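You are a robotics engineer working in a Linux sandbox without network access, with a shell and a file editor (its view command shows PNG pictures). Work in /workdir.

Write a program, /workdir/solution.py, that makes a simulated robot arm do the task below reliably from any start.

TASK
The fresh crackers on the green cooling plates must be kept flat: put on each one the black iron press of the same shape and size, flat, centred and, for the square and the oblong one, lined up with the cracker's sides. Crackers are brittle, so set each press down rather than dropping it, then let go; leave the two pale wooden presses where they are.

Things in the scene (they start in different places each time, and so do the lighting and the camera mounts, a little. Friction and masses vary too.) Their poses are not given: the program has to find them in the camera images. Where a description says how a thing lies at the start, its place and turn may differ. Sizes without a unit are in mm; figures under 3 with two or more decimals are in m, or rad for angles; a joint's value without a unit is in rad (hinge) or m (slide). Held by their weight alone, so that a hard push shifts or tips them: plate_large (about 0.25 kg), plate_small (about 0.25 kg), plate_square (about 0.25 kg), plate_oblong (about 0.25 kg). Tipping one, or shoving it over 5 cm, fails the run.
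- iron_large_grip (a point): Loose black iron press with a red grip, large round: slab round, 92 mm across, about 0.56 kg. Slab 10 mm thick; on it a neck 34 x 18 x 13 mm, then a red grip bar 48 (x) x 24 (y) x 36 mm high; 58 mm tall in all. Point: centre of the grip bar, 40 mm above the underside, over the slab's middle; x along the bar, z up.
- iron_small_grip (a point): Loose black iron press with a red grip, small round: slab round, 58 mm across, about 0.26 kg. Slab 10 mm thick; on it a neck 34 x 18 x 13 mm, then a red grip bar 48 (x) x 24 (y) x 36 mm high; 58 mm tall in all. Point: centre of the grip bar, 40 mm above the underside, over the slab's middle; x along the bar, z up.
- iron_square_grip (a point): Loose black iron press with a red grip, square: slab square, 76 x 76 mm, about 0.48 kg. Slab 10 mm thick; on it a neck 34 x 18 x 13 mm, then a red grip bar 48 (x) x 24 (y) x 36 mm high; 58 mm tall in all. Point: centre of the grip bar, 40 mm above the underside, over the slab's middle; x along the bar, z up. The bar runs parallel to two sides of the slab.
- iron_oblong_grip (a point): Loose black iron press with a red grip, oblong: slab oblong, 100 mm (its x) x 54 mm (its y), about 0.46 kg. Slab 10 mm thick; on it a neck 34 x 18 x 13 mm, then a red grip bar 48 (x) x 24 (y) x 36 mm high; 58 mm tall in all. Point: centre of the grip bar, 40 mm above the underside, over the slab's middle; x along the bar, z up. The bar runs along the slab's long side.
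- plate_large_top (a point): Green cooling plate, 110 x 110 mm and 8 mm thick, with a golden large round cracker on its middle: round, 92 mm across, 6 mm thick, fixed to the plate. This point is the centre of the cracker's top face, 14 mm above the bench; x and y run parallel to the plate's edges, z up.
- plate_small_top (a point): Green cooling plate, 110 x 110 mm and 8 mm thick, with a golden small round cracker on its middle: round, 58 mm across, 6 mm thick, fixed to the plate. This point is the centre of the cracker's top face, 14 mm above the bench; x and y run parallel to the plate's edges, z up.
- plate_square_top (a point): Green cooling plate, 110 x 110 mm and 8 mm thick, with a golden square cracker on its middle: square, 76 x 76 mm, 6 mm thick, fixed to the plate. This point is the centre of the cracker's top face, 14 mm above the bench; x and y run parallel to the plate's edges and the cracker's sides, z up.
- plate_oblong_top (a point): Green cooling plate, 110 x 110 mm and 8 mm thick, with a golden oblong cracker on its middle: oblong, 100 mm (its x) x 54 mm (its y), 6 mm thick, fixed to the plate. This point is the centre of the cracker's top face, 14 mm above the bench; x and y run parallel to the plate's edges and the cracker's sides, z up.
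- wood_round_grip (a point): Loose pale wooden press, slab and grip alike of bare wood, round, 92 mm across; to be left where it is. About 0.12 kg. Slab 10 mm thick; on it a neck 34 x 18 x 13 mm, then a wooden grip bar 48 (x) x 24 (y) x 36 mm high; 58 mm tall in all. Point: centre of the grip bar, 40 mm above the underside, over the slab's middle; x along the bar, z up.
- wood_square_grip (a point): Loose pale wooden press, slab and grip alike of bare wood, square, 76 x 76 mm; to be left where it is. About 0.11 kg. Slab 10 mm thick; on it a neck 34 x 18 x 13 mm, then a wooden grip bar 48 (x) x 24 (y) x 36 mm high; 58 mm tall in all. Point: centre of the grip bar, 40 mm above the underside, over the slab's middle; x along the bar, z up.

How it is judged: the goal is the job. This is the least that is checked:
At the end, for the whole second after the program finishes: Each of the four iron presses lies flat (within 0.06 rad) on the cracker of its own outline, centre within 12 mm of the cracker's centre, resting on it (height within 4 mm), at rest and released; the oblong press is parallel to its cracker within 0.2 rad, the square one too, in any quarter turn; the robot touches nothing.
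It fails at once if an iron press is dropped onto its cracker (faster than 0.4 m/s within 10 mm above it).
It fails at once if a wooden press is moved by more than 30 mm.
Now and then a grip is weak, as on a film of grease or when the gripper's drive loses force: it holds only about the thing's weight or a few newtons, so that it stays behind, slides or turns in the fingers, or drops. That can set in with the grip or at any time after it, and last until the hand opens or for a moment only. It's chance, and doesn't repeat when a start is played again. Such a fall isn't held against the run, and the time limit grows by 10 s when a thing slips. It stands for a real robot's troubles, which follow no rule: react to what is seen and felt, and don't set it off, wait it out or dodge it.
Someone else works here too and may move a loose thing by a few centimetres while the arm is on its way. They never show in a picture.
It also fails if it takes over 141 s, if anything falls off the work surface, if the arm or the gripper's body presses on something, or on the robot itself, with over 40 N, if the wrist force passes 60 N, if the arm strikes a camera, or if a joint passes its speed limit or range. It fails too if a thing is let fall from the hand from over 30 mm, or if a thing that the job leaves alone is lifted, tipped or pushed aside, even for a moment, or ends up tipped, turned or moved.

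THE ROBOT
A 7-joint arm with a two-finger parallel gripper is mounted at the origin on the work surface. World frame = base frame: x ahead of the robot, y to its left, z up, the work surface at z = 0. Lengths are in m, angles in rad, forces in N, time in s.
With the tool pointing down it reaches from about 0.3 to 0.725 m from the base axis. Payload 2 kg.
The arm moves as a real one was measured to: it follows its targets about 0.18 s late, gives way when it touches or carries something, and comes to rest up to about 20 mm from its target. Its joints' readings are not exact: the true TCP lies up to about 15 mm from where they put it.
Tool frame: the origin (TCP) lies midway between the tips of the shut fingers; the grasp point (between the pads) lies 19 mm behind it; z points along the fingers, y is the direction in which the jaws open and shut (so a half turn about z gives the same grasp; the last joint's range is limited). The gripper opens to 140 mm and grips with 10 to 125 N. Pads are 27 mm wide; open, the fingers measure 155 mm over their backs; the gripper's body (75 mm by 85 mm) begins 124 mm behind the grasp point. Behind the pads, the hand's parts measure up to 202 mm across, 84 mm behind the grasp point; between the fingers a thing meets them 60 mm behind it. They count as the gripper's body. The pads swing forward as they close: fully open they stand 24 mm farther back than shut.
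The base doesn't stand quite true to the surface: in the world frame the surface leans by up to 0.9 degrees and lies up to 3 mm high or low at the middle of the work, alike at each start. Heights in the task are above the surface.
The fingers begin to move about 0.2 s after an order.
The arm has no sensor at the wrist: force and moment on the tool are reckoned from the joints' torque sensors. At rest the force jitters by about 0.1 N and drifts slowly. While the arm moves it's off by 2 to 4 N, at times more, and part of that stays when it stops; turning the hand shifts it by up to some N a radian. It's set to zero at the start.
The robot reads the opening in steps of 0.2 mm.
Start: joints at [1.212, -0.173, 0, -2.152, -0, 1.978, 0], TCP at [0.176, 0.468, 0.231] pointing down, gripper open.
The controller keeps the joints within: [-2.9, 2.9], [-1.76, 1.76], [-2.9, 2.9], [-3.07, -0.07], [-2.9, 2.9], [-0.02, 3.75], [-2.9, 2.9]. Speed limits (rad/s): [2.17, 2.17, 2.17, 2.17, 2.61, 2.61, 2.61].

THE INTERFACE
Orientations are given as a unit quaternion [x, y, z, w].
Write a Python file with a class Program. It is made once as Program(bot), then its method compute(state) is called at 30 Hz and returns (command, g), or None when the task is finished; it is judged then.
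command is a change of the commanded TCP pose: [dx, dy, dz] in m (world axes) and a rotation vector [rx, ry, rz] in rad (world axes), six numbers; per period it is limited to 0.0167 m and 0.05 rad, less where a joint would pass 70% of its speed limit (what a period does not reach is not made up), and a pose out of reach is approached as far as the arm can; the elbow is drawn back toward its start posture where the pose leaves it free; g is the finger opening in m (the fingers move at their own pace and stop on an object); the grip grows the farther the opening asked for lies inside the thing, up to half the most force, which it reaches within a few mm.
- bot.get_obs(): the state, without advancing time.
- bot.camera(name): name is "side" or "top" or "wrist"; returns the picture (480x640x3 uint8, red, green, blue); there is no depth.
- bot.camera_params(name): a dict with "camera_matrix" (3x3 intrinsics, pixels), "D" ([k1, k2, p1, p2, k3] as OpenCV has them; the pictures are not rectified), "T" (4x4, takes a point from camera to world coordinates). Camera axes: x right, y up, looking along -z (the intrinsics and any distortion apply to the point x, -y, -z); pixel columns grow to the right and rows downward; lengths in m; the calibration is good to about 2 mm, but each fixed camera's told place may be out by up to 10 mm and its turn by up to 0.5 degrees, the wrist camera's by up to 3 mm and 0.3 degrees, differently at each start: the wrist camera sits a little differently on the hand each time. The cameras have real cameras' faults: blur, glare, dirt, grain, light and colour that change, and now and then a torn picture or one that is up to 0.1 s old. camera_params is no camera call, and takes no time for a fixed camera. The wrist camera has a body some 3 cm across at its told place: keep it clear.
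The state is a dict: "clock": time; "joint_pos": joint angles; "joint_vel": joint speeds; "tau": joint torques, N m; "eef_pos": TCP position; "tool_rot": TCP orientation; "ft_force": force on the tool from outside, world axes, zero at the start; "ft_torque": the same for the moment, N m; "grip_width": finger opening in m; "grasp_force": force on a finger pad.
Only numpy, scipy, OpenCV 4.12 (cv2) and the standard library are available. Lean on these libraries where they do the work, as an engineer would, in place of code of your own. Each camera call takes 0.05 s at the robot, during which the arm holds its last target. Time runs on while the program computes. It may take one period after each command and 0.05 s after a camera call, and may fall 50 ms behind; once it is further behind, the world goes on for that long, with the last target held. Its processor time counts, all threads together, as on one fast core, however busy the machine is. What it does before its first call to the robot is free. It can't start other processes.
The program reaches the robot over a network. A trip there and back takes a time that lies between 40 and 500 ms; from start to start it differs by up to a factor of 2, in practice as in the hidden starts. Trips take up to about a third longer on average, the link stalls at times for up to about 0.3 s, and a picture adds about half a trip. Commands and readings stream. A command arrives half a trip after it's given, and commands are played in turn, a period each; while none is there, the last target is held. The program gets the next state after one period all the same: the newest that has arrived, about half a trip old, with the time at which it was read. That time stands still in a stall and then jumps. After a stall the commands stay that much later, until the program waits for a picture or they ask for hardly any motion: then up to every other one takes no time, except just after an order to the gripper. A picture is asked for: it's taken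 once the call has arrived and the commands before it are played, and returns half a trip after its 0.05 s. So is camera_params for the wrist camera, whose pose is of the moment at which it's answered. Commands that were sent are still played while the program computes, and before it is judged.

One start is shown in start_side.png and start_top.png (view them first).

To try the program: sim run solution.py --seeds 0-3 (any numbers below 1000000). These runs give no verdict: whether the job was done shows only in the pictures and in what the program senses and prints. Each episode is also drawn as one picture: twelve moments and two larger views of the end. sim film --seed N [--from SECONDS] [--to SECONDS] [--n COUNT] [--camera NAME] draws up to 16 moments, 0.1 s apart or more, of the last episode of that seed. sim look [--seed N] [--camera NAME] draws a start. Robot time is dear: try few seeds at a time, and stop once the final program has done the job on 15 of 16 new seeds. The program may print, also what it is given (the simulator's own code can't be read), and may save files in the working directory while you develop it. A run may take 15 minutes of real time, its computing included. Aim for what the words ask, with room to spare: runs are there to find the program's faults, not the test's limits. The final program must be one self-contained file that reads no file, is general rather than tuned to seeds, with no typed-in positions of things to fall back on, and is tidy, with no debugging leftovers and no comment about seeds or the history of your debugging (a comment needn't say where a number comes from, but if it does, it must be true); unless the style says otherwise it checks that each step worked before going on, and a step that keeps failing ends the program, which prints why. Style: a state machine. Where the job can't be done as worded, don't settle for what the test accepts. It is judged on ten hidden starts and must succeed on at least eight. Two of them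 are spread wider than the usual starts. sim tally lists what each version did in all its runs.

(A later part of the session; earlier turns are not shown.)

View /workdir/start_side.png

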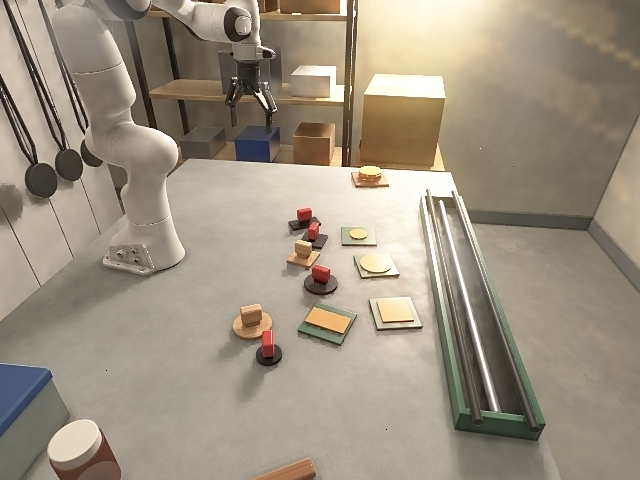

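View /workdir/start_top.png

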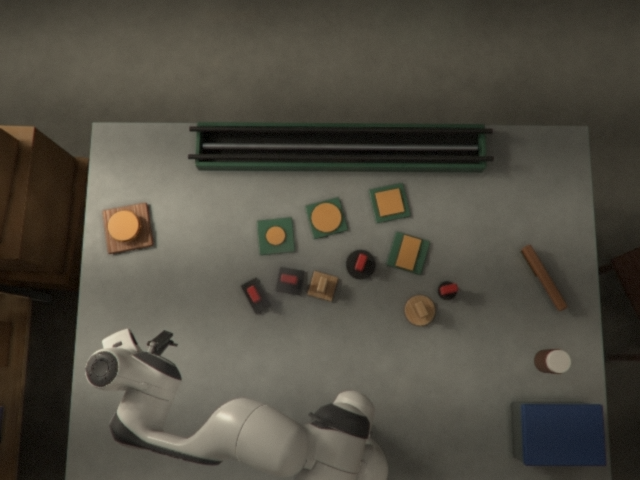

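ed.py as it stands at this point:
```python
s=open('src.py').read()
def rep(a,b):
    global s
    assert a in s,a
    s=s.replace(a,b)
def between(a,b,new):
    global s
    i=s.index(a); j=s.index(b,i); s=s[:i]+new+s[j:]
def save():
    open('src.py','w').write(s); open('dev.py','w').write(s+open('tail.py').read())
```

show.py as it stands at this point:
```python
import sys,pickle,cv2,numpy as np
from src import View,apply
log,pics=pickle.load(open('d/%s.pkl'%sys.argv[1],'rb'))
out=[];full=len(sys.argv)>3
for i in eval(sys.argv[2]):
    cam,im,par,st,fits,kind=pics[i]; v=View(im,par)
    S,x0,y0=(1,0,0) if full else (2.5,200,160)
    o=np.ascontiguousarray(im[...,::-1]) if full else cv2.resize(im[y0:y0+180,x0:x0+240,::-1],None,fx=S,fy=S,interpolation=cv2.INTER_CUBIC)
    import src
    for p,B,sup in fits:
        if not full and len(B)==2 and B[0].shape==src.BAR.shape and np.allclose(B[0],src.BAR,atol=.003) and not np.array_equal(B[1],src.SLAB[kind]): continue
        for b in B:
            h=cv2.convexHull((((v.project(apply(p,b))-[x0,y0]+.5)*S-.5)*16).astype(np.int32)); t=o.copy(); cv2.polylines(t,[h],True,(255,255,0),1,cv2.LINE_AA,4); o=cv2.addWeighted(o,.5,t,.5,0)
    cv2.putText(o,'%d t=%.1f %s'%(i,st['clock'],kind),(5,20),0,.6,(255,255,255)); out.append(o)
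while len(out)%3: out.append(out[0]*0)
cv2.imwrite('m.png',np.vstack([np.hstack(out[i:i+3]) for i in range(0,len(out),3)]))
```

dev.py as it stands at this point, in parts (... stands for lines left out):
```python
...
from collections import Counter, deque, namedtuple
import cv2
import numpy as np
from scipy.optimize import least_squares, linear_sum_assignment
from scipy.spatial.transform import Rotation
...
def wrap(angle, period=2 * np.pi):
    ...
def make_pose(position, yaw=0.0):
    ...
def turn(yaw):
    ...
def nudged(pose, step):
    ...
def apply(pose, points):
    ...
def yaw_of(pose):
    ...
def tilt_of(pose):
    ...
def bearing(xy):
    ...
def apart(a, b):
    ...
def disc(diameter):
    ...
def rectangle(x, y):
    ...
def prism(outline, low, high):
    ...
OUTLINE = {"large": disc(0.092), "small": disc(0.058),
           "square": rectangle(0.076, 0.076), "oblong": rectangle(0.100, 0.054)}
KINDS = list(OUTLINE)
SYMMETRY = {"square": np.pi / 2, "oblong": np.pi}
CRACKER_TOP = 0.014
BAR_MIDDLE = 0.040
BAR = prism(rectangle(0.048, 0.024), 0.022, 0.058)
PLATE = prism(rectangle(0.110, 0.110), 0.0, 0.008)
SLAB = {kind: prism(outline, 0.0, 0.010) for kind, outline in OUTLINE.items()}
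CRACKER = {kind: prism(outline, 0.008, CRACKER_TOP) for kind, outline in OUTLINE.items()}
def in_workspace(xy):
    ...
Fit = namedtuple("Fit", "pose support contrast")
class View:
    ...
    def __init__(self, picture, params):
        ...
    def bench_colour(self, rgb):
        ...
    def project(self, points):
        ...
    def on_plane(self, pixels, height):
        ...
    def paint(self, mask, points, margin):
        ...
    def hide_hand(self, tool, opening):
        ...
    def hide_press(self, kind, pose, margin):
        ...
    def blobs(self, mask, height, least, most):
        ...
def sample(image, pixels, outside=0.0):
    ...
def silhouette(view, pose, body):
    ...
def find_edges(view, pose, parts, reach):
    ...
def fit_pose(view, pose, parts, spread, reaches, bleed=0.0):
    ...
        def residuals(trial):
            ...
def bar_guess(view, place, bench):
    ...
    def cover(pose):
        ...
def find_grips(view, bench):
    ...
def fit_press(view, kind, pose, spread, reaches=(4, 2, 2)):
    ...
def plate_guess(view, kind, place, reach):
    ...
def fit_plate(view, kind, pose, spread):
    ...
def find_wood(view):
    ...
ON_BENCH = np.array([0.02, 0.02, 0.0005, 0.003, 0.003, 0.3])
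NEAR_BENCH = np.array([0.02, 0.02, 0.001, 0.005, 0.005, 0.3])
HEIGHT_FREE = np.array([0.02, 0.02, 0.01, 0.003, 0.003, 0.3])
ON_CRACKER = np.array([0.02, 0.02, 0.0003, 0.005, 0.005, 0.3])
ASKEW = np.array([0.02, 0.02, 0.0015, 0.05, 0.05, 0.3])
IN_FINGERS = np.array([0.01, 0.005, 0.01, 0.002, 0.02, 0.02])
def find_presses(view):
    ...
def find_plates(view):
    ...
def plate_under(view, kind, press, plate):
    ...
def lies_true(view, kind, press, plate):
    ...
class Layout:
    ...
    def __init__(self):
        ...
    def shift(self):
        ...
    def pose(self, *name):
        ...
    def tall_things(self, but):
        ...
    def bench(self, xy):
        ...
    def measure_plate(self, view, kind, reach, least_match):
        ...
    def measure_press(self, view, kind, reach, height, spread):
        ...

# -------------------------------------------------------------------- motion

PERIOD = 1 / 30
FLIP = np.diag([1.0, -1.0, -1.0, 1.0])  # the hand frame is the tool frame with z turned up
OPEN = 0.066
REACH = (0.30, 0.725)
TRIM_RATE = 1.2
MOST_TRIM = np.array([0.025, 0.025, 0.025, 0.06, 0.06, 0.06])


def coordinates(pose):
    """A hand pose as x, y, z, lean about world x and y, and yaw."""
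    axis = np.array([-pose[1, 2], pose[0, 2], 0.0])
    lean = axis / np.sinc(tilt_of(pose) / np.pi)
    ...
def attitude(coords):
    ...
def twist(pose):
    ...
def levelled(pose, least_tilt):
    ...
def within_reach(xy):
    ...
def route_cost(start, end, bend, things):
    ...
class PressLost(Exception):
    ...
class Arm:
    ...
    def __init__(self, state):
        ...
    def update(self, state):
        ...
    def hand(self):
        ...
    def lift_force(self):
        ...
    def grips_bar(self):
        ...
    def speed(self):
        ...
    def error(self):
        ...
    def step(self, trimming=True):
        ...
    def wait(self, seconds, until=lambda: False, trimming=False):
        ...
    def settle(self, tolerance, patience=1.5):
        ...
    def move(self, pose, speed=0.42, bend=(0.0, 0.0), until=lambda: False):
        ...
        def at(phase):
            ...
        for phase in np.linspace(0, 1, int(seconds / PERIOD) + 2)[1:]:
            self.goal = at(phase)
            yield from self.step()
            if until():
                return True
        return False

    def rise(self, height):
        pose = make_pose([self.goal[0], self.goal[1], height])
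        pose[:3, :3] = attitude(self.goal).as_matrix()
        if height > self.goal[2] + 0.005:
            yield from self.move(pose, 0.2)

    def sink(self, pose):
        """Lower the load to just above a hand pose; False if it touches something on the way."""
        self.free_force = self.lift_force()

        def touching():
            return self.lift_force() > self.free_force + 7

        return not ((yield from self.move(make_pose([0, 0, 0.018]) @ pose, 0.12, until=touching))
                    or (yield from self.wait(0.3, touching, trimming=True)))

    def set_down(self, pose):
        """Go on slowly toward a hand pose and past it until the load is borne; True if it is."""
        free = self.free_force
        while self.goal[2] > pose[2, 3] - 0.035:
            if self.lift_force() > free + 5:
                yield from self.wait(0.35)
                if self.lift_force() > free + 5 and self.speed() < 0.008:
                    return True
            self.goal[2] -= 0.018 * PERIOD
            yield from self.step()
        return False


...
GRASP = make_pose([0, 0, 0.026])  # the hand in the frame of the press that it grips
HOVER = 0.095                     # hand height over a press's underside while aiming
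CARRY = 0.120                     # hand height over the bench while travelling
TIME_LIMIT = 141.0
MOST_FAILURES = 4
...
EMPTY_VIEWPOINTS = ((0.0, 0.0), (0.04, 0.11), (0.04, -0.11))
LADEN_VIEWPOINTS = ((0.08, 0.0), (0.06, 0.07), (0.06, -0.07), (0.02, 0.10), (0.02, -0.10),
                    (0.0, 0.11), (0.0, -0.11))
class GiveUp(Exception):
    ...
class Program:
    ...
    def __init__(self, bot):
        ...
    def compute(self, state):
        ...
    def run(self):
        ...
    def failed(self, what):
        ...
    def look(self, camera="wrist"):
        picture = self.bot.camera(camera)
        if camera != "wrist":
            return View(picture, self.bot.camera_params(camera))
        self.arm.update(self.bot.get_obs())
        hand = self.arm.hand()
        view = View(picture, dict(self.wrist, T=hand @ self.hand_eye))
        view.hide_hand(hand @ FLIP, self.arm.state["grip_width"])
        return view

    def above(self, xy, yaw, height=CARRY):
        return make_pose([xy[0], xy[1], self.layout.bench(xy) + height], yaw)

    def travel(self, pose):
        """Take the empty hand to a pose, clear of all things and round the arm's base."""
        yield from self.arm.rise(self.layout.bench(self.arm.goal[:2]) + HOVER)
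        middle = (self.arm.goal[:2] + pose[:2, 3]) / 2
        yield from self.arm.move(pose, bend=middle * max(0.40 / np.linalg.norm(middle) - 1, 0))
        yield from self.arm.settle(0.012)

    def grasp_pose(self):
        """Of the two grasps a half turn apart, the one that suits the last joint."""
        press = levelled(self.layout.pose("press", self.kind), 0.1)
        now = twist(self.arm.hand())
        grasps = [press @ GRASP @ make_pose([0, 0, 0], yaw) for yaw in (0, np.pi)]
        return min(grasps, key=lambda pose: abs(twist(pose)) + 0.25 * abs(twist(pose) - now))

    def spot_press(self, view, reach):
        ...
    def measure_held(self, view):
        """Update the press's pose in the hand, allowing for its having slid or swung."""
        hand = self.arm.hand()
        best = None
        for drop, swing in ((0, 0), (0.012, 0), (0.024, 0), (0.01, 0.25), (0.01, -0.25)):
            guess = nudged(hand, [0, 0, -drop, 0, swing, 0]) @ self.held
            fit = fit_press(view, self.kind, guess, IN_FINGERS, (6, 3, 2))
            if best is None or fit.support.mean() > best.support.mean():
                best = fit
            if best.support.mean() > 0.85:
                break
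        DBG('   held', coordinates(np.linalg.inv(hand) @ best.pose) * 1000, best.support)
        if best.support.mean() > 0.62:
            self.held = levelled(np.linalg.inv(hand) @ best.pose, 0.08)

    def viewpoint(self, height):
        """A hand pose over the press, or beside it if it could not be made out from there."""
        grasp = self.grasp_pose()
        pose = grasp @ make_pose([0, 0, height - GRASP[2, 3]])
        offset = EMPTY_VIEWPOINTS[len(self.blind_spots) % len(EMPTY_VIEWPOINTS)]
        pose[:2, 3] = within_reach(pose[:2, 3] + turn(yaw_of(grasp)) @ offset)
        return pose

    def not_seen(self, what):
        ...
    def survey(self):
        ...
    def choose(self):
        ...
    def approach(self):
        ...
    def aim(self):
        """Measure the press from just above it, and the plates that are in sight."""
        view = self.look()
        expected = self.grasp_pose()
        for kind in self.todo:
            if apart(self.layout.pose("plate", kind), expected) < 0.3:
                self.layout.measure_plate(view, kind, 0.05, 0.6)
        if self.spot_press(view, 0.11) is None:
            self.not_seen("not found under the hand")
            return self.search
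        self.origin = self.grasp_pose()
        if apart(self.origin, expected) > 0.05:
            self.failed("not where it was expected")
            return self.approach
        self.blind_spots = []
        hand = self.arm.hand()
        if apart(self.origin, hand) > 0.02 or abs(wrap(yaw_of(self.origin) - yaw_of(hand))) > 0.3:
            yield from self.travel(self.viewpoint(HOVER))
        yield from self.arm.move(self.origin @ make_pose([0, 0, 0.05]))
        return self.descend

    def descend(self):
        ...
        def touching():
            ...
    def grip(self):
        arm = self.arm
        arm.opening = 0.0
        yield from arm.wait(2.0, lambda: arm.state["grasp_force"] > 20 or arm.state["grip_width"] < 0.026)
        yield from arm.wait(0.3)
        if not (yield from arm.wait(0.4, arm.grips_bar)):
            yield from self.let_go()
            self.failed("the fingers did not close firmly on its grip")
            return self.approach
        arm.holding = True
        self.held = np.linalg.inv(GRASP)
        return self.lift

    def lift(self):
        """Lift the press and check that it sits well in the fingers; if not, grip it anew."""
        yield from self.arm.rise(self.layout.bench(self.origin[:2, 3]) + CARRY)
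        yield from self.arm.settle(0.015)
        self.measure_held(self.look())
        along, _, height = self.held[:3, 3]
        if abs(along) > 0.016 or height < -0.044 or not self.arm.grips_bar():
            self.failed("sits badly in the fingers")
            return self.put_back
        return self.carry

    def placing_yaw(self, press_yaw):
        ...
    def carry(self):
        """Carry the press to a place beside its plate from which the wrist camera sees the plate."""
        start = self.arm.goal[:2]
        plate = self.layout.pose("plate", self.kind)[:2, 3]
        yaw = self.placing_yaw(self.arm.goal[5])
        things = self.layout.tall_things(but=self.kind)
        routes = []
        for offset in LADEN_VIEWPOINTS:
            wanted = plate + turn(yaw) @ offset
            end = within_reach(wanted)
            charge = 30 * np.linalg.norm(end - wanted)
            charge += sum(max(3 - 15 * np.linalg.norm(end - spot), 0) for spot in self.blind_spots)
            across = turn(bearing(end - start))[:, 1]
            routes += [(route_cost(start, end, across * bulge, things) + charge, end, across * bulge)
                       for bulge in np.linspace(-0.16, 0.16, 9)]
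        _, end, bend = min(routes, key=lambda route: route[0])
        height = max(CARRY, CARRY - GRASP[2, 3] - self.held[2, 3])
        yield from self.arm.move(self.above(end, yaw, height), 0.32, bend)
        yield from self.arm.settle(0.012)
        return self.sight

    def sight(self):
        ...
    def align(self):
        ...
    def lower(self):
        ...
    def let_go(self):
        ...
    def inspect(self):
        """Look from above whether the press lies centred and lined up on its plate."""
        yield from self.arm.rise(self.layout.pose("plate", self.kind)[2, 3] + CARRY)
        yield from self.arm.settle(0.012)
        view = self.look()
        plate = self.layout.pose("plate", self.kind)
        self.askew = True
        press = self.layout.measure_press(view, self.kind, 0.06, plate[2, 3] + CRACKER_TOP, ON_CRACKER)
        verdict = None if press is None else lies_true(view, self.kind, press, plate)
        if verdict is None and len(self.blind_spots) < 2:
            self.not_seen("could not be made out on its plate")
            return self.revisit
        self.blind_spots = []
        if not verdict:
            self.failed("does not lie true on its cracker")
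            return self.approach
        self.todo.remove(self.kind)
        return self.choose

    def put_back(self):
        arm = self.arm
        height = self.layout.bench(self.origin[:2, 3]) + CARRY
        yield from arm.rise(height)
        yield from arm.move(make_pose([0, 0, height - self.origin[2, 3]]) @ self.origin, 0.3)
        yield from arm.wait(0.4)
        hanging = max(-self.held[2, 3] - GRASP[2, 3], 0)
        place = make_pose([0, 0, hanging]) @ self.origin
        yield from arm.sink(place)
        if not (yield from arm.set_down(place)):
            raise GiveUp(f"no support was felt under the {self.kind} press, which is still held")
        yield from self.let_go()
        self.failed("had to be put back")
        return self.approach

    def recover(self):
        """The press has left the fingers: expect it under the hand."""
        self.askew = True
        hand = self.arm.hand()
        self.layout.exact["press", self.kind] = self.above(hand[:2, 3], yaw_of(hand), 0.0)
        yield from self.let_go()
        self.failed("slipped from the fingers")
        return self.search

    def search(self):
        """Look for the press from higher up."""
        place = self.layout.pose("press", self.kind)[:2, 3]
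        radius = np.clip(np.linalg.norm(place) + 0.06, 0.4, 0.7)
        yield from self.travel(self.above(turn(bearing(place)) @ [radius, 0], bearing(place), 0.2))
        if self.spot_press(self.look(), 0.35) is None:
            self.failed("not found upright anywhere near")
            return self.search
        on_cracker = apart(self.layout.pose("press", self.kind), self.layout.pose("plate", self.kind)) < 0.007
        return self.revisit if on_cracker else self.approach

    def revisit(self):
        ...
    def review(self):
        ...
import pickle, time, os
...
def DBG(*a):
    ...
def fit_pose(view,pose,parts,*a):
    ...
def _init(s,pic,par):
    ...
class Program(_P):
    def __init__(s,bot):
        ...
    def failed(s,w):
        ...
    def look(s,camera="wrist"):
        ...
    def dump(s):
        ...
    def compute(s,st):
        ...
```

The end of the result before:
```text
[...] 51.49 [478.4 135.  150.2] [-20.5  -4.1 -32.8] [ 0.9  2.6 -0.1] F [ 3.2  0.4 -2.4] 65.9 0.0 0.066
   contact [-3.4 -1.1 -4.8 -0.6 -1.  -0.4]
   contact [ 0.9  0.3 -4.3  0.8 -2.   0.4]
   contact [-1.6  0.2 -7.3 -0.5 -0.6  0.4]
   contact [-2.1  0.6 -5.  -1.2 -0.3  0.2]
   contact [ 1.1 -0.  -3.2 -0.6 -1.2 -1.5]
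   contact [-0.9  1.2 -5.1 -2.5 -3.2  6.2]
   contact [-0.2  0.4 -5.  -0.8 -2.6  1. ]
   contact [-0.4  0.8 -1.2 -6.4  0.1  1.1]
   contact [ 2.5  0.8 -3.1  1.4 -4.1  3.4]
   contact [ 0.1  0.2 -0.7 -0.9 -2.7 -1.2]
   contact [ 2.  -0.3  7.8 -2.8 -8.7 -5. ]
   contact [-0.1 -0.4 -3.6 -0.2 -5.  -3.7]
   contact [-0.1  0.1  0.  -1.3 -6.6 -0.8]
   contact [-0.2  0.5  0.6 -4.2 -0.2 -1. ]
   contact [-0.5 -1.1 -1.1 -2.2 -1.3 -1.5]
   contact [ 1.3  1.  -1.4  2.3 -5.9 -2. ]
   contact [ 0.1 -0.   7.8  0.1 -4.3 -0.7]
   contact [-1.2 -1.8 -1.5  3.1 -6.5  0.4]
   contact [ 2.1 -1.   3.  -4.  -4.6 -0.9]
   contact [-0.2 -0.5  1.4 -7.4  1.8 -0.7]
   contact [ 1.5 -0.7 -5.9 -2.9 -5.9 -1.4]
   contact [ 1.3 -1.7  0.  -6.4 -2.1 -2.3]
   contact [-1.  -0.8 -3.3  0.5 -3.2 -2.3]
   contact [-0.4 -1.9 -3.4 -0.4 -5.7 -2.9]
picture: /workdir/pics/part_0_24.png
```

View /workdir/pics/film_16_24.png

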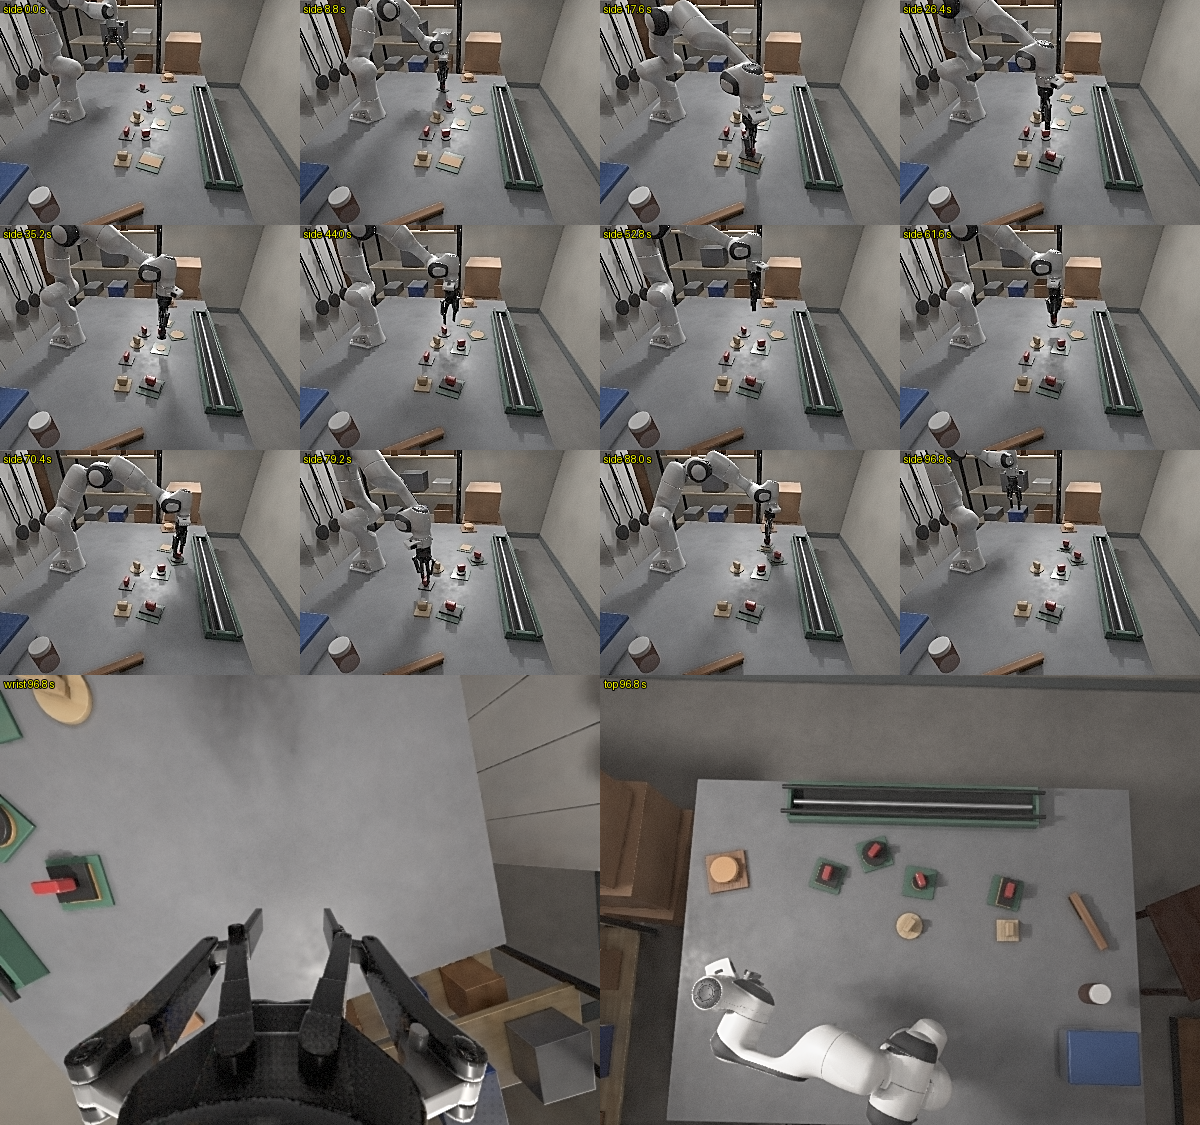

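```bash
cd /workdir; python3 - <<'E'
from ed import *
rep('''        arm.opening = 0.0
''','''        for arm.opening in np.linspace(0.044, 0.022, 13):
            yield from arm.step(trimming=False)
        arm.opening = 0.0
''')
rep('''        for arm.opening in np.linspace(0.044, 0.022, 13):
''','''        for opening in np.linspace(0.044, 0.022, 13):
            arm.opening = opening
''')
rep('''lambda: arm.state["grasp_force"] > 20 or arm.state["grip_width"] < 0.026)
        yield from arm.wait(0.3)''','''lambda: arm.state["grasp_force"] > 20 or arm.state["grip_width"] < 0.025)
        yield from arm.wait(0.25)''')
rep("    def rise(self, height):","    def rise(self, height, until=lambda: False):")
rep('''        if height > self.goal[2] + 0.005:
            yield from self.move(pose, 0.2)
''','''        return height > self.goal[2] + 0.005 and (yield from self.move(pose, 0.2, until=until))
''')
rep('''        yield from self.arm.rise(self.layout.bench(self.origin[:2, 3]) + CARRY)
''','''        height = self.layout.bench(self.origin[:2, 3]) + CARRY
        if (yield from self.arm.rise(height, until=lambda: not self.arm.grips_bar())):
            self.failed("the grip weakened")
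            return self.put_back
''')
between("    def put_back","        if not (yield from arm.set_down(place",'''    def put_back(self):
        """Set the press down where it was picked up, to start afresh."""
        arm = self.arm
        if apart(arm.hand(), self.origin) > 0.02:
            yield from arm.rise(self.layout.bench(self.origin[:2, 3]) + CARRY + self.hanging())
            yield from arm.move(make_pose([0, 0, arm.goal[2] - self.origin[2, 3]]) @ self.origin, 0.3)
            yield from arm.wait(0.4)
        place = make_pose([0, 0, self.hanging()]) @ self.origin
        if arm.goal[2] > place[2, 3] + STANDOFF:
            yield from arm.sink(place)
        else:
            arm.free_force = arm.lift_force()
''')
rep("make_pose([0, 0, 0.018])","make_pose([0, 0, STANDOFF])")
rep("TRIM_RATE = 1.2\n","STANDOFF = 0.018  # a load is lowered slowly over this last stretch\nTRIM_RATE = 1.2\n")
rep('''        height = max(CARRY, CARRY - GRASP[2, 3] - self.held[2, 3])
        yield from self.arm.move(self.above(end, yaw, height), 0.32, bend)''','''        yield from self.arm.move(self.above(end, yaw, CARRY + self.hanging()), 0.32, bend)''')
rep('''    def viewpoint(''','''    def hanging(self):
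        """How much lower than planned the press sits in the fingers."""
        return max(-self.held[2, 3] - GRASP[2, 3], 0)

    def viewpoint(''')
between("        free = self.free_force","            self.goal[2] -=",'''        def borne():
            early = self.state["eef_pos"][2] > pose[2, 3] + 0.004  # an early touch needs firmer proof
            return self.lift_force() > self.free_force + (8 if early else 5)

        while self.goal[2] > pose[2, 3] - 0.035:
            if borne():
                yield from self.wait(0.35)
                if borne() and self.speed() < 0.008:
                    return True
''')
rep('''        yield from self.arm.move(pose, bend=middle * max(0.40 / np.linalg.norm(middle) - 1, 0))''','''        radius = min(0.4, np.linalg.norm(self.arm.goal[:2]), np.linalg.norm(pose[:2, 3]))
        yield from self.arm.move(pose, bend=middle * max(radius / np.linalg.norm(middle) - 1, 0))''')
rep('self.kind), 0.1)','self.kind), 0.13)')
rep('''        self.askew = True
        hand = self.arm.hand()
''','''        hand = self.arm.hand()
        stayed_behind = apart(hand, self.origin) < 0.015
        self.askew = self.askew or not stayed_behind
''')
rep('''        self.failed("slipped from the fingers")
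        return self.search''','''        self.failed("slipped from the fingers")
        return self.approach if stayed_behind else self.search''')
between('''        place = self.layout.pose("press", self.kind)[:2, 3]
        radius''','''            return self.search
        on_cr''','''        pose = self.viewpoint(0.18)
        yield from self.travel(self.above(within_reach(apply(pose, [0.05, 0, 0])[:2]), yaw_of(pose), 0.18))
        if self.spot_press(self.look(), 0.35) is None:
            self.not_seen("not found upright anywhere near")
''')
rep("def above(self, xy, yaw, height=CARRY)","def above(self, xy, yaw, height)")
save()
E
cat > inj.py <<'E'

_Q=Program
class Program(_Q):
    """Test harness: forces one low drop onto a plate's edge, then one drop in mid-carry."""
    n=0; timer=None
    def align(s):
        if s.n==0:
            s.n=1; a=np.random.default_rng(int(time.time()*1000)).uniform(0,6.28); DBG('INJECT',a)
            t=make_pose([.056*np.cos(a),.056*np.sin(a),0.0])@s.target
            yield from s.arm.move(make_pose([0,0,.08])@t); yield from s.arm.sink(t); s.timer=0
            yield from s.arm.wait(3)
        return (yield from super().align())
    def carry(s):
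        if s.n==1 and len(s.todo)==3: s.n=2; s.timer=-18
        return (yield from super().carry())
    def choose(s):
        if len(s.todo)==2: return None
        return (yield from super().choose())
    def compute(s,st):
        r=super().compute(st)
        if s.timer is not None and r is not None:
            s.timer+=1
            if s.timer==-1: s.dump()
            if 0<s.timer<12: r=(r[0],0.028)
        return r
E
cat dev.py inj.py > drop_test.py; sim run drop_test.py --seeds 30-33
```

```text
seed 30: ran (75.98 s, 1.85 s of it while the program computed)
  peaks (forces smoothed over 0.04 s; joint_speed as a share of its limit): {'wrist_N': 11.44, 'joint_speed': 0.54}
  printed:
    8.3 small press: the fingers did not close firmly on its grip
    28.8 small press: could not be made out on its plate
    30.8 small press: could not be made out on its plate
    33.1 small press: does not lie true on its cracker
    d/r185729
       PLACED small [ 0.7  1.3 14.1] 0 0.007 
    57.7 large press: slipped from the fingers
    All four presses lie on their crackers.
    d/r185919
       PLACED small [ 0.7  1.3 14.1] 0 0.007 
       PLACED large [-1.6  2.2 14.3] 0 0.005 
seed 31: ran (92.89 s, 2.09 s of it while the program computed)
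  peaks (forces smoothed over 0.04 s; joint_speed as a share of its limit): {'wrist_N': 7.49, 'joint_speed': 0.52}; upsets: ['iron_large was moved 18 mm at 12.9 s']
  printed:
    22.8 square press: could not be made out on its plate
    24.9 square press: could not be made out on its plate
    27.4 square press: does not lie true on its cracker
    52.3 large press: sits badly in the fingers
    56.7 large press: had to be put back
    62.2 large press: the grip weakened
    63.1 large press: slipped from the fingers
    d/r185942
       PLACED square [ 4.4 -0.5 14.1] 0.008 0.008 
    71.8 large press: slipped from the fingers
    All four presses lie on their crackers.
    d/r186159
       PLACED square [ 4.4 -0.5 14.1] 0.008 0.008 
       PLACED large [-1.3  2.1 13.8] 0 0.002 
seed 32: ran (57.09 s, 1.9 s of it while the program computed)
  peaks (forces smoothed over 0.04 s; joint_speed as a share of its limit): {'wrist_N': 8.14, 'joint_speed': 0.51}
  printed:
    17.0 large press: slipped from the fingers
    d/r185592
       PLACED large [ 3.5 -0.1 13.9] 0 0.002 
    48.7 square press: slipped from the fingers
    50.2 square press: not found upright anywhere near
    52.0 square press: not found upright anywhere near
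    53.9 square press: not found upright anywhere near
    55.5 square press: not found upright anywhere near
    Stopped: square press: not found upright anywhere near, 4 times. Not placed: small, square, oblong.
    d/r185680
       PLACED large [ 3.5 -0.1 13.9] 0 0.002 
seed 33: ran (73.58 s, 1.82 s of it while the program computed)
  peaks (forces smoothed over 0.04 s; joint_speed as a share of its limit): {'wrist_N': 12.13, 'joint_speed': 0.43}; upsets: ['iron_large was moved 18 mm at 43.9 s']
  printed:
    22.6 square press: could not be made out on its plate
    24.4 square press: could not be made out on its plate
    26.6 square press: does not lie true on its cracker
    d/r185653
       PLACED square [ 0.4  1.7 14.2] 0.017 0.003 
    53.4 oblong press: slipped from the fingers
    All four presses lie on their crackers.
    d/r185851
       PLACED square [ 0.4  1.7 14.2] 0.017 0.003 
       PLACED oblong [-0.9 -0.2 14. ] 0.044 0.007 
seed 30 drawn, picture: /workdir/pics/film_20_30.png
seed 31 drawn, picture: /workdir/pics/film_20_31.png
seed 32 drawn, picture: /workdir/pics/film_20_32.png
seed 33 drawn, picture: /workdir/pics/film_20_33.png
4 run
```

```bash
cd /workdir; for r in r185919 r186159 r185851 r185680; do echo == $r; grep -A200 INJECT d/$r.txt | grep -v scores | cut -c1-105 | head -48; done; grep -B8 -A12 'sits badly' d/r186159.txt; tail -30 d/r185680.txt; python3 show.py r185680 '[-5,-4,-3]' f
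```

View /workdir/m.png

```text
== r185919
INJECT 6.020
   pic 7
   under [ 0.6  7.3 -0.1] [0.3889]
25.500 lower small err [-3.5 -2.   1.3 -6.2  4.2 -2.1] F -0.800 0.021 59.400
   contact [ 2.9 -0.1 16.3 -3.7 -8.9  5.3]
27.500 inspect small err [  2.1  -0.5 -14.4  -0.2   2.7  -6.8] F 5.500 0.048 0.000
   pic 8
   press [ 0.5948 -0.0834  0.0159] 0.650 0.001 [0.8833 0.3333] 0.016
   under [ 0.5  6.1 -0.1] [0.3077]
FAILED could not be made out on its plate
28.800 revisit small err [ 3.9  0.  -1.5  0.3 13.8 -7.1] F -0.600 0.066 0.000
30.200 inspect small err [  3.1  -1.7   0.8  -2.3 -13.   -3.9] F -0.800 0.066 0.000
   pic 9
   press [ 0.593  -0.0851  0.016 ] 0.712 0.004 [0.6833 0.7333] 0.016
   under [0.5 4.3 0.1] [0.3448]
FAILED could not be made out on its plate
30.800 revisit small err [  3.    0.1   0.8  -2.  -12.9  -0.8] F 0.000 0.066 0.000
32.500 inspect small err [ 5.6  7.5  0.6 29.4 11.5 24.6] F -0.400 0.066 0.000
   pic 10
FAILED does not lie true on its cracker
33.100 approach small err [ 5.8  4.5 -1.2 26.2  5.8 17.6] F -0.600 0.066 0.000
34.500 aim small err [  1.1   2.3  -0.6   6.  -15.  -22.7] F -1.500 0.066 0.000
   pic 11
   press [ 0.5905 -0.0802  0.0104] 0.659 0.134 [0.9   0.766] 0.010
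35.100 descend small err [  8.7   5.2 -25.3  31.8 115.9 -73.9] F -0.600 0.066 0.000
   pic 12
   press [ 0.5919 -0.0806  0.011 ] 0.657 0.079 [0.8793 0.3542] 0.010
   grasp off [   3.8    0.7   -1.1 -100.9  -93.1   -5. ]
37.500 grip small err [ 1.2  2.5 -2.1  3.6 -3.6 -6.8] F -0.100 0.066 0.000
38.600 lift small err [ 0.9  1.7 -2.   2.5 -2.4 -6.1] F 4.000 0.022 62.100
   pic 13
   held [  2.2  -1.2 -25.1   0.   -0.1   0.6] [0.8 1. ]
40.000 carry small err [-1.2  1.8  6.2  4.3 13.8 -3.4] F -4.600 0.022 61.600
40.900 sight small err [  9.2  -4.4   5.7  -6.1 -10.1  -3. ] F -2.000 0.022 61.500
   pic 14
   held [  1.9  -1.1 -24.7  -0.    3.7   0.9] [0.8667 1.    ]
   plate [ 0.5573 -0.0745 -0.0008] -0.093
42.100 align small err [ -1.1  -0.    3.7  -7.  -15.2  -1.3] F -3.400 0.022 61.500
   pic 15
   under [1.4 1.4 0.1] [0.9143]
44.600 lower small err [ 3.1 -0.   3.9 -4.5 -1.2  1.1] F -1.700 0.022 61.500
   contact [ 1.2  1.5  3.9  1.5 -4.4 -1.5]
47.000 inspect small err [ -1.6  -1.7 -12.3  -3.4   6.1   1.6] F 1.900 0.051 0.000
   pic 16
   press [ 0.559  -0.0745  0.017 ] 0.682 0.007 [0.6833 0.6875] 0.017
   under [-0.4 -2.7 -0.2] [0.9828]
   PLACED small [ 0.7  1.3 14.1] 0 0.007 
48.700 choose small err [-8.5 -1.1 -3.3 -1.8 23.1  0.7] F -2.000 0.066 0.000
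== r186159
INJECT 4.915
   pic 5
   under [0. 0. 0.] [0.]
19.200 lower square err [-0.3 -2.1  5.8 -7.  -5.7 -3.1] F -3.200 0.023 58.400
   contact [ 0.4  1.4 11.6  5.8 -5.2 -0.5]
21.200 inspect square err [  0.7   0.  -12.6  -2.3   5.7   0.6] F 2.800 0.047 0.000
   pic 6
   press [0.663  0.0667 0.0204] -0.059 0.002 [0.4667 0.3519] 0.020
   under [0. 0. 0.] [0.]
FAILED could not be made out on its plate
22.800 revisit square err [ 0.4  0.5 -5.  -2.4 22.3  0.4] F -0.200 0.066 0.000
24.300 inspect square err [ 3.3  0.7 -3.2  3.5 17.7 -0.4] F 0.700 0.066 0.000
   pic 7
   press [0.6635 0.0675 0.0203] 0.047 0.002 [0.8333 0.5849] 0.020
   under [-3.6 -0.3 -0.1] [0.193]
FAILED could not be made out on its plate
24.900 revisit square err [ 3.4  0.9 -2.9  5.1 11.8 -0.1] F 0.800 0.066 0.000
26.700 inspect square err [-4.1  6.4 -0.5 29.4 -3.7 24.4] F 0.100 0.066 0.000
   pic 8
FAILED does not lie true on its cracker
27.400 approach square err [-1.8  3.6 -0.4 25.6 -6.  17.1] F -0.700 0.066 0.000
28.800 aim square err [ -0.7  -2.5  -0.7  -1.8  -6.  -14.4] F 0.600 0.066 0.000
   pic 9
   press [0.6669 0.0722 0.0127] 0.024 0.144 [0.7667 0.6346] 0.013
29.500 descend square err [ -0.6  -8.2 -27.6 136.7 -40.7 -33.9] F 0.700 0.066 0.000
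   pic 10
   press [0.6647 0.0649 0.0114] 0.087 0.006 [0.6833 0.4857] 0.013
   grasp off [   1.8   -4.    -2.3 -130.8   39.    67.2]
32.000 grip square err [ 3.2  0.3 -1.6  7.6 -0.7  6.9] F 0.800 0.066 0.000
33.100 lift square err [ 1.9  0.4 -3.5  5.7  3.3  6.1] F 1.800 0.022 61.100
   pic 11
   held [  2.9   2.4 -28.7   0.1  11.5  -1.3] [0.8 1. ]
34.600 carry square err [ -0.   -2.9  12.1  -3.2   6.4 -10.5] F -6.000 0.022 61.000
36.600 sight square err [  1.1   0.3   4.5 -16.5   0.4  -5.9] F -6.800 0.022 61.100
   pic 12
   held [  2.9   2.5 -28.9   0.1  12.5  -2. ] [0.8 1. ]
   plate [0.6595 0.1303 0.0046] 0.093
37.700 align square err [ -7.9   1.7   6.5   2.3 -19.   26.8] F -7.800 0.022 61.100
   pic 13
   under [ 1.1  1.4 -0.1] [0.9091]
39.700 lower square err [ 2.   1.7  3.7 -0.9 -4.6  6.9] F -3.500 0.022 61.000
   contact [ 2.7  1.5  2.1  2.9 -8.2 -0.3]
42.500 inspect square err [ -2.9  -2.  -16.2  -3.3  10.   -0.6] F 1.800 0.048 0.000
   pic 14
   press [0.6646 0.1296 0.0207] 0.088 0.008 [0.7667 0.7925] 0.021
   under [-0.4 -1.7 -0.2] [1.]
   PLACED square [ 4.4 -0.5 14.1] 0.008 0.008 
44.000 choose square err [-5.  -1.  -9.7 -4.4 26.1 -1.3] F -1.800 0.066 0.000
== r185851
INJECT 5.200
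   pic 5
   under [-5.1  0.2 -0. ] [0.3514]
19.100 lower square err [ -1.2  -1.7   3.3 -11.8   0.9  -6.8] F -3.200 0.020 63.300
   contact [ 1.3  2.1 13.9  0.8 -6.5 -0.3]
21.300 inspect square err [  2.2  -2.8 -14.3  -1.3   1.9   0.3] F 2.200 0.051 0.000
   pic 6
   press [ 0.6165 -0.229   0.0226] 0.016 0.010 [0.75   0.8491] 0.023
   under [-5.3  0.2 -0. ] [0.4681]
FAILED could not be made out on its plate
22.600 revisit square err [ 1.6 -2.1 -1.7  4.5 14.8 -0.6] F -0.800 0.066 0.000
23.800 inspect square err [ 5.4 -6.8 -0.5  5.5 10.5 -2.7] F -0.300 0.066 0.000
   pic 7
   press [ 0.6156 -0.2303  0.0225] -0.002 0.007 [0.85   0.9783] 0.023
   under [-5.4  0.2 -0. ] [0.4068]
FAILED could not be made out on its plate
24.400 revisit square err [ 4.7 -1.  -0.7  6.6  6.5  5.2] F -0.500 0.066 0.000
26.000 inspect square err [ 4.5  6.2  0.1 31.2 -6.2 23.4] F -1.200 0.066 0.000
   pic 8
   press [ 0.6168 -0.2295  0.0225] 0.014 0.005 [0.6667 0.8868] 0.023
   under [-5.1  0.1 -0.1] [0.4464]
FAILED does not lie true on its cracker
26.600 approach square err [ 4.   3.9 -0.5 28.2 -8.4 20.8] F -0.700 0.066 0.000
28.100 aim square err [ -2.4   1.2   0.9  -2.9 -17.  -11.5] F -1.100 0.066 0.000
   pic 9
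   press [ 0.6183 -0.2303  0.0133] 0.017 0.053 [0.9333 0.9623] 0.010
28.700 descend square err [ -2.6   1.9 -25.8  -2.  -14.4  -9.3] F -0.400 0.066 0.000
   pic 10
   press [ 0.6189 -0.2265  0.0101] 0.029 0.008 [0.8136 0.6129] 0.010
   grasp off [ 3.5  2.1 -5.5 -0.  -6.3  2.9]
30.700 grip square err [ 1.1  0.1 -2.4  0.2 -6.3 -9.9] F 0.100 0.066 0.000
31.800 lift square err [ 0.8  0.3 -2.3  0.6 -4.8 -9.5] F 0.400 0.022 61.200
   pic 11
   held [  3.5  -1.  -32.6   0.   10.7  -1.7] [0.9412 0.75  ]
33.200 carry square err [-0.2  1.   8.6  5.3  5.7 -7.6] F -4.700 0.022 60.900
34.600 sight square err [ 2.7 -2.1 10.4 -2.6  6.5  0.4] F -3.300 0.022 61.000
   pic 12
   held [  1.4  -2.2 -20.2  -0.3  -7.    1.9] [0.7333 0.9333]
   plate [ 0.6122 -0.2118  0.008 ] -0.041
35.800 align square err [ -0.3   7.5   9.1   3.7 -20.7  33.1] F -4.300 0.022 60.900
   pic 13
   under [ 1.9  0.2 -0.1] [1.]
38.300 lower square err [ 3.7  0.5  6.   7.8 -3.8  1. ] F -1.900 0.022 60.900
   contact [-0.2  0.1 -0.9 -1.1 -1.   0.2]
41.000 inspect square err [ -1.8   0.5 -15.4   2.    6.1  -0.2] F 1.000 0.047 0.000
   pic 14
   press [ 0.6128 -0.2115  0.0211] -0.053 0.003 [0.9    0.5094] 0.021
   under [-1.7 -1.6 -0.2] [1.]
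== r185680
INJECT 2.422
16.400 recover large err [ -2.8  -6.9 -10.  -19.   -8.6  -2.8] F -0.100 0.012 0.000
FAILED slipped from the fingers
17.000 search large err [ -2.8  -6.8 -10.  -18.9  -8.6  -2.8] F 0.100 0.052 0.000
   pic 5
   press [0.5593 0.3976 0.0109] 2.598 0.062 [0.9833 0.2   ] 0.010
19.200 approach large err [ -1.1  -3.4  -6.8 -14.4   3.4  23.4] F 1.900 0.066 0.000
20.800 aim large err [ -5.4  -3.1  -5.9   5.5  -8.2 -18.4] F -0.200 0.066 0.000
   pic 6
   press [0.562  0.3928 0.0125] 2.615 0.185 [0.9667 0.6909] 0.010
21.500 descend large err [ -11.8    0.2  -24.   -95.7 -162.5   -0.8] F -0.300 0.066 0.000
   pic 7
   press [0.5608 0.3941 0.0111] 2.638 0.091 [0.5833 0.5278] 0.010
   grasp off [ -1.    1.7  -3.3  11.8 179.4  17.9]
24.300 grip large err [-0.   0.1 -2.2 -1.6 -4.8 -6.5] F 0.200 0.066 0.000
25.500 lift large err [-1.2 -1.2 -2.6 -5.4 -0.9 -7. ] F 1.100 0.022 61.900
   pic 8
   held [ -2.1  -2.4 -24.3  -0.1  -5.3  -5.6] [0.7368 0.9091]
26.900 carry large err [-1.7  2.8 12.7 -0.3  4.8 13.5] F -5.800 0.022 61.100
29.700 sight large err [-2.  -0.9  1.1 -2.1  8.9 -0.2] F -5.800 0.022 61.100
   pic 9
   held [ -1.1  -2.9 -31.5  -0.8 -26.3 -22.1] [0.7619 0.9394]
   plate [0.618  0.3416 0.0044] 0.066
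31.300 align large err [ 11.9  -2.5   1.6 -24.1   3.8 -37.2] F -5.800 0.022 61.100
   pic 10
   under [-2.6  0.4 -0. ] [0.9714]
33.600 lower large err [  1.3  -0.   -0.6 -11.8  -9.2  -0.3] F -4.500 0.022 61.100
   contact [ 0.4  0.4 -3.4  1.3 -0.4 -0.4]
36.500 inspect large err [ -2.1  -1.3 -16.2  -4.1   6.4   0.5] F 0.700 0.048 0.000
   pic 11
   press [0.6197 0.3408 0.0151] 2.898 0.002 [0.5667 0.7692] 0.015
   under [ 0.8 -1.1  0.2] [0.9362]
   PLACED large [ 3.5 -0.1 13.9] 0 0.002 
38.700 choose large err [-0.4 -0.5 -5.4 -4.8  8.4  0.4] F 0.600 0.066 0.000
38.900 approach square err [-0.4 -0.5 -5.4 -4.8  8.4  0.4] F 0.600 0.066 0.000
40.400 aim square err [-1.2 -1.8 -4.3 15.7 -9.1 38.2] F 0.200 0.066 0.000
   pic 12
   press [0.4797 0.3141 0.0033] 0.505 0.008 [0.7833 0.6596] 0.003
41.000 descend square err [ -2.4   2.2 -19.9  15.5  -8.8  20.6] F 0.100 0.066 0.000
   pic 13
   press [0.4786 0.3148 0.0014] 0.543 0.005 [0.8167 0.7353] 0.003
   grasp off [-0.6  2.8 -3.4  9.1  0.  47.7]
44.100 grip square err [-0.8  1.5 -1.5  8.   4.3  9.3] F 0.800 0.066 0.000
45.200 lift square err [-0.8 -0.2 -2.   7.7  7.3  5.7] F 1.500 0.022 61.700
   pic 14
   held [  1.7  -2.8 -33.1  -0.   -7.    9.2] [0.9444 1.    ]
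46.800 carry square err [-2.4  4.4 12.9 12.1 15.8  2.7] F -5.900 0.022 61.100
48.100 recover square err [ 18.6   6.5  -2.2   6.   25.8 -33.5] F -0.100 0.014 0.000
   pic 16
   scores [[0.55, -0.28, -0.18, -0.17]]
   press [ 0.5021 -0.0762  0.006 ] 0.949 0.004 [0.7241 0.7667] 0.006
   grasp off [ 3.   1.6 -2.4  1.4 -2.7  2.3]
49.500 grip large err [  0.    1.2  -2.2   3.   -0.4 -10.3] F 0.200 0.066 0.000
50.600 lift large err [-0.5  1.1 -2.9  2.5  1.4 -9.1] F 2.400 0.022 62.700
   pic 17
   held [  2.   -0.8 -50.6  -0.  235.7  -0.5] [1.     0.6389]
FAILED sits badly in the fingers
52.300 put_back large err [-0.7 -0.4 10.2 -2.   8.4 -4.5] F -6.700 0.022 62.400
FAILED had to be put back
56.700 approach large err [-3.2  0.6 -4.4  2.2 10.7  1.9] F 1.100 0.050 0.000
58.000 aim large err [-8.4  0.4  0.5  2.3 30.5 10. ] F -0.800 0.066 0.000
   pic 18
   scores [[0.63, -0.23, -0.15, -0.18]]
   press [ 0.5033 -0.0772  0.0063] 0.945 0.006 [0.8833 0.7143] 0.006
58.600 descend large err [ -6.4  -0.7 -18.    1.9  27.9   5.6] F -1.100 0.066 0.000
   pic 19
   scores [[0.51, -0.27, -0.13, -0.15]]
   press [ 0.5043 -0.0752  0.0057] 0.948 0.005 [0.7    0.7419] 0.006
   grasp off [ 1.5  0.5 -2.3 -3.8 -1.9  9.9]
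   scores [[-0.07, -0.22, 0.5, -0.29]]
   press [0.4797 0.3141 0.0033] 0.505 0.008 [0.7833 0.6596] 0.003
41.000 descend square err [ -2.4   2.2 -19.9  15.5  -8.8  20.6] F 0.100 0.066 0.000
   pic 13
   scores [[-0.13, -0.18, 0.6, -0.28]]
   press [0.4786 0.3148 0.0014] 0.543 0.005 [0.8167 0.7353] 0.003
   grasp off [-0.6  2.8 -3.4  9.1  0.  47.7]
44.100 grip square err [-0.8  1.5 -1.5  8.   4.3  9.3] F 0.800 0.066 0.000
45.200 lift square err [-0.8 -0.2 -2.   7.7  7.3  5.7] F 1.500 0.022 61.700
   pic 14
   held [  1.7  -2.8 -33.1  -0.   -7.    9.2] [0.9444 1.    ]
46.800 carry square err [-2.4  4.4 12.9 12.1 15.8  2.7] F -5.900 0.022 61.100
48.100 recover square err [ 18.6   6.5  -2.2   6.   25.8 -33.5] F -0.100 0.014 0.000
FAILED slipped from the fingers
48.700 search square err [ -1.3   2.8   3.5   9.   20.9 -31.8] F -0.400 0.052 0.000
   pic 15
   scores [[-0.22, -0.16, -0.3, 0.51], [0.35, -0.22, -0.07, -0.2]]
FAILED not found upright anywhere near
50.200 search square err [  0.   -3.5   3.  -10.3  12.7   0.1] F 1.400 0.066 0.000
   pic 16
   scores [[-0.29, -0.16, -0.3, 0.57], [0.4, -0.04, -0.09, -0.06]]
FAILED not found upright anywhere near
52.000 search square err [  0.5  -2.6   2.8 -14.8   8.6 -20. ] F -0.200 0.066 0.000
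   pic 17
   scores [[-0.19, -0.13, -0.3, 0.52], [-0.2, -0.22, -0.26, -0.19], [0.33, -0.16, -0.21, -0.19]]
FAILED not found upright anywhere near
53.900 search square err [-0.7  2.4  2.3  9.4 14.4  3. ] F -0.700 0.066 0.000
   pic 18
   scores [[-0.21, -0.13, -0.3, 0.43], [-0.26, -0.3, -0.28, -0.28], [0.45, -0.24, -0.08, -0.22]]
FAILED not found upright anywhere near
```

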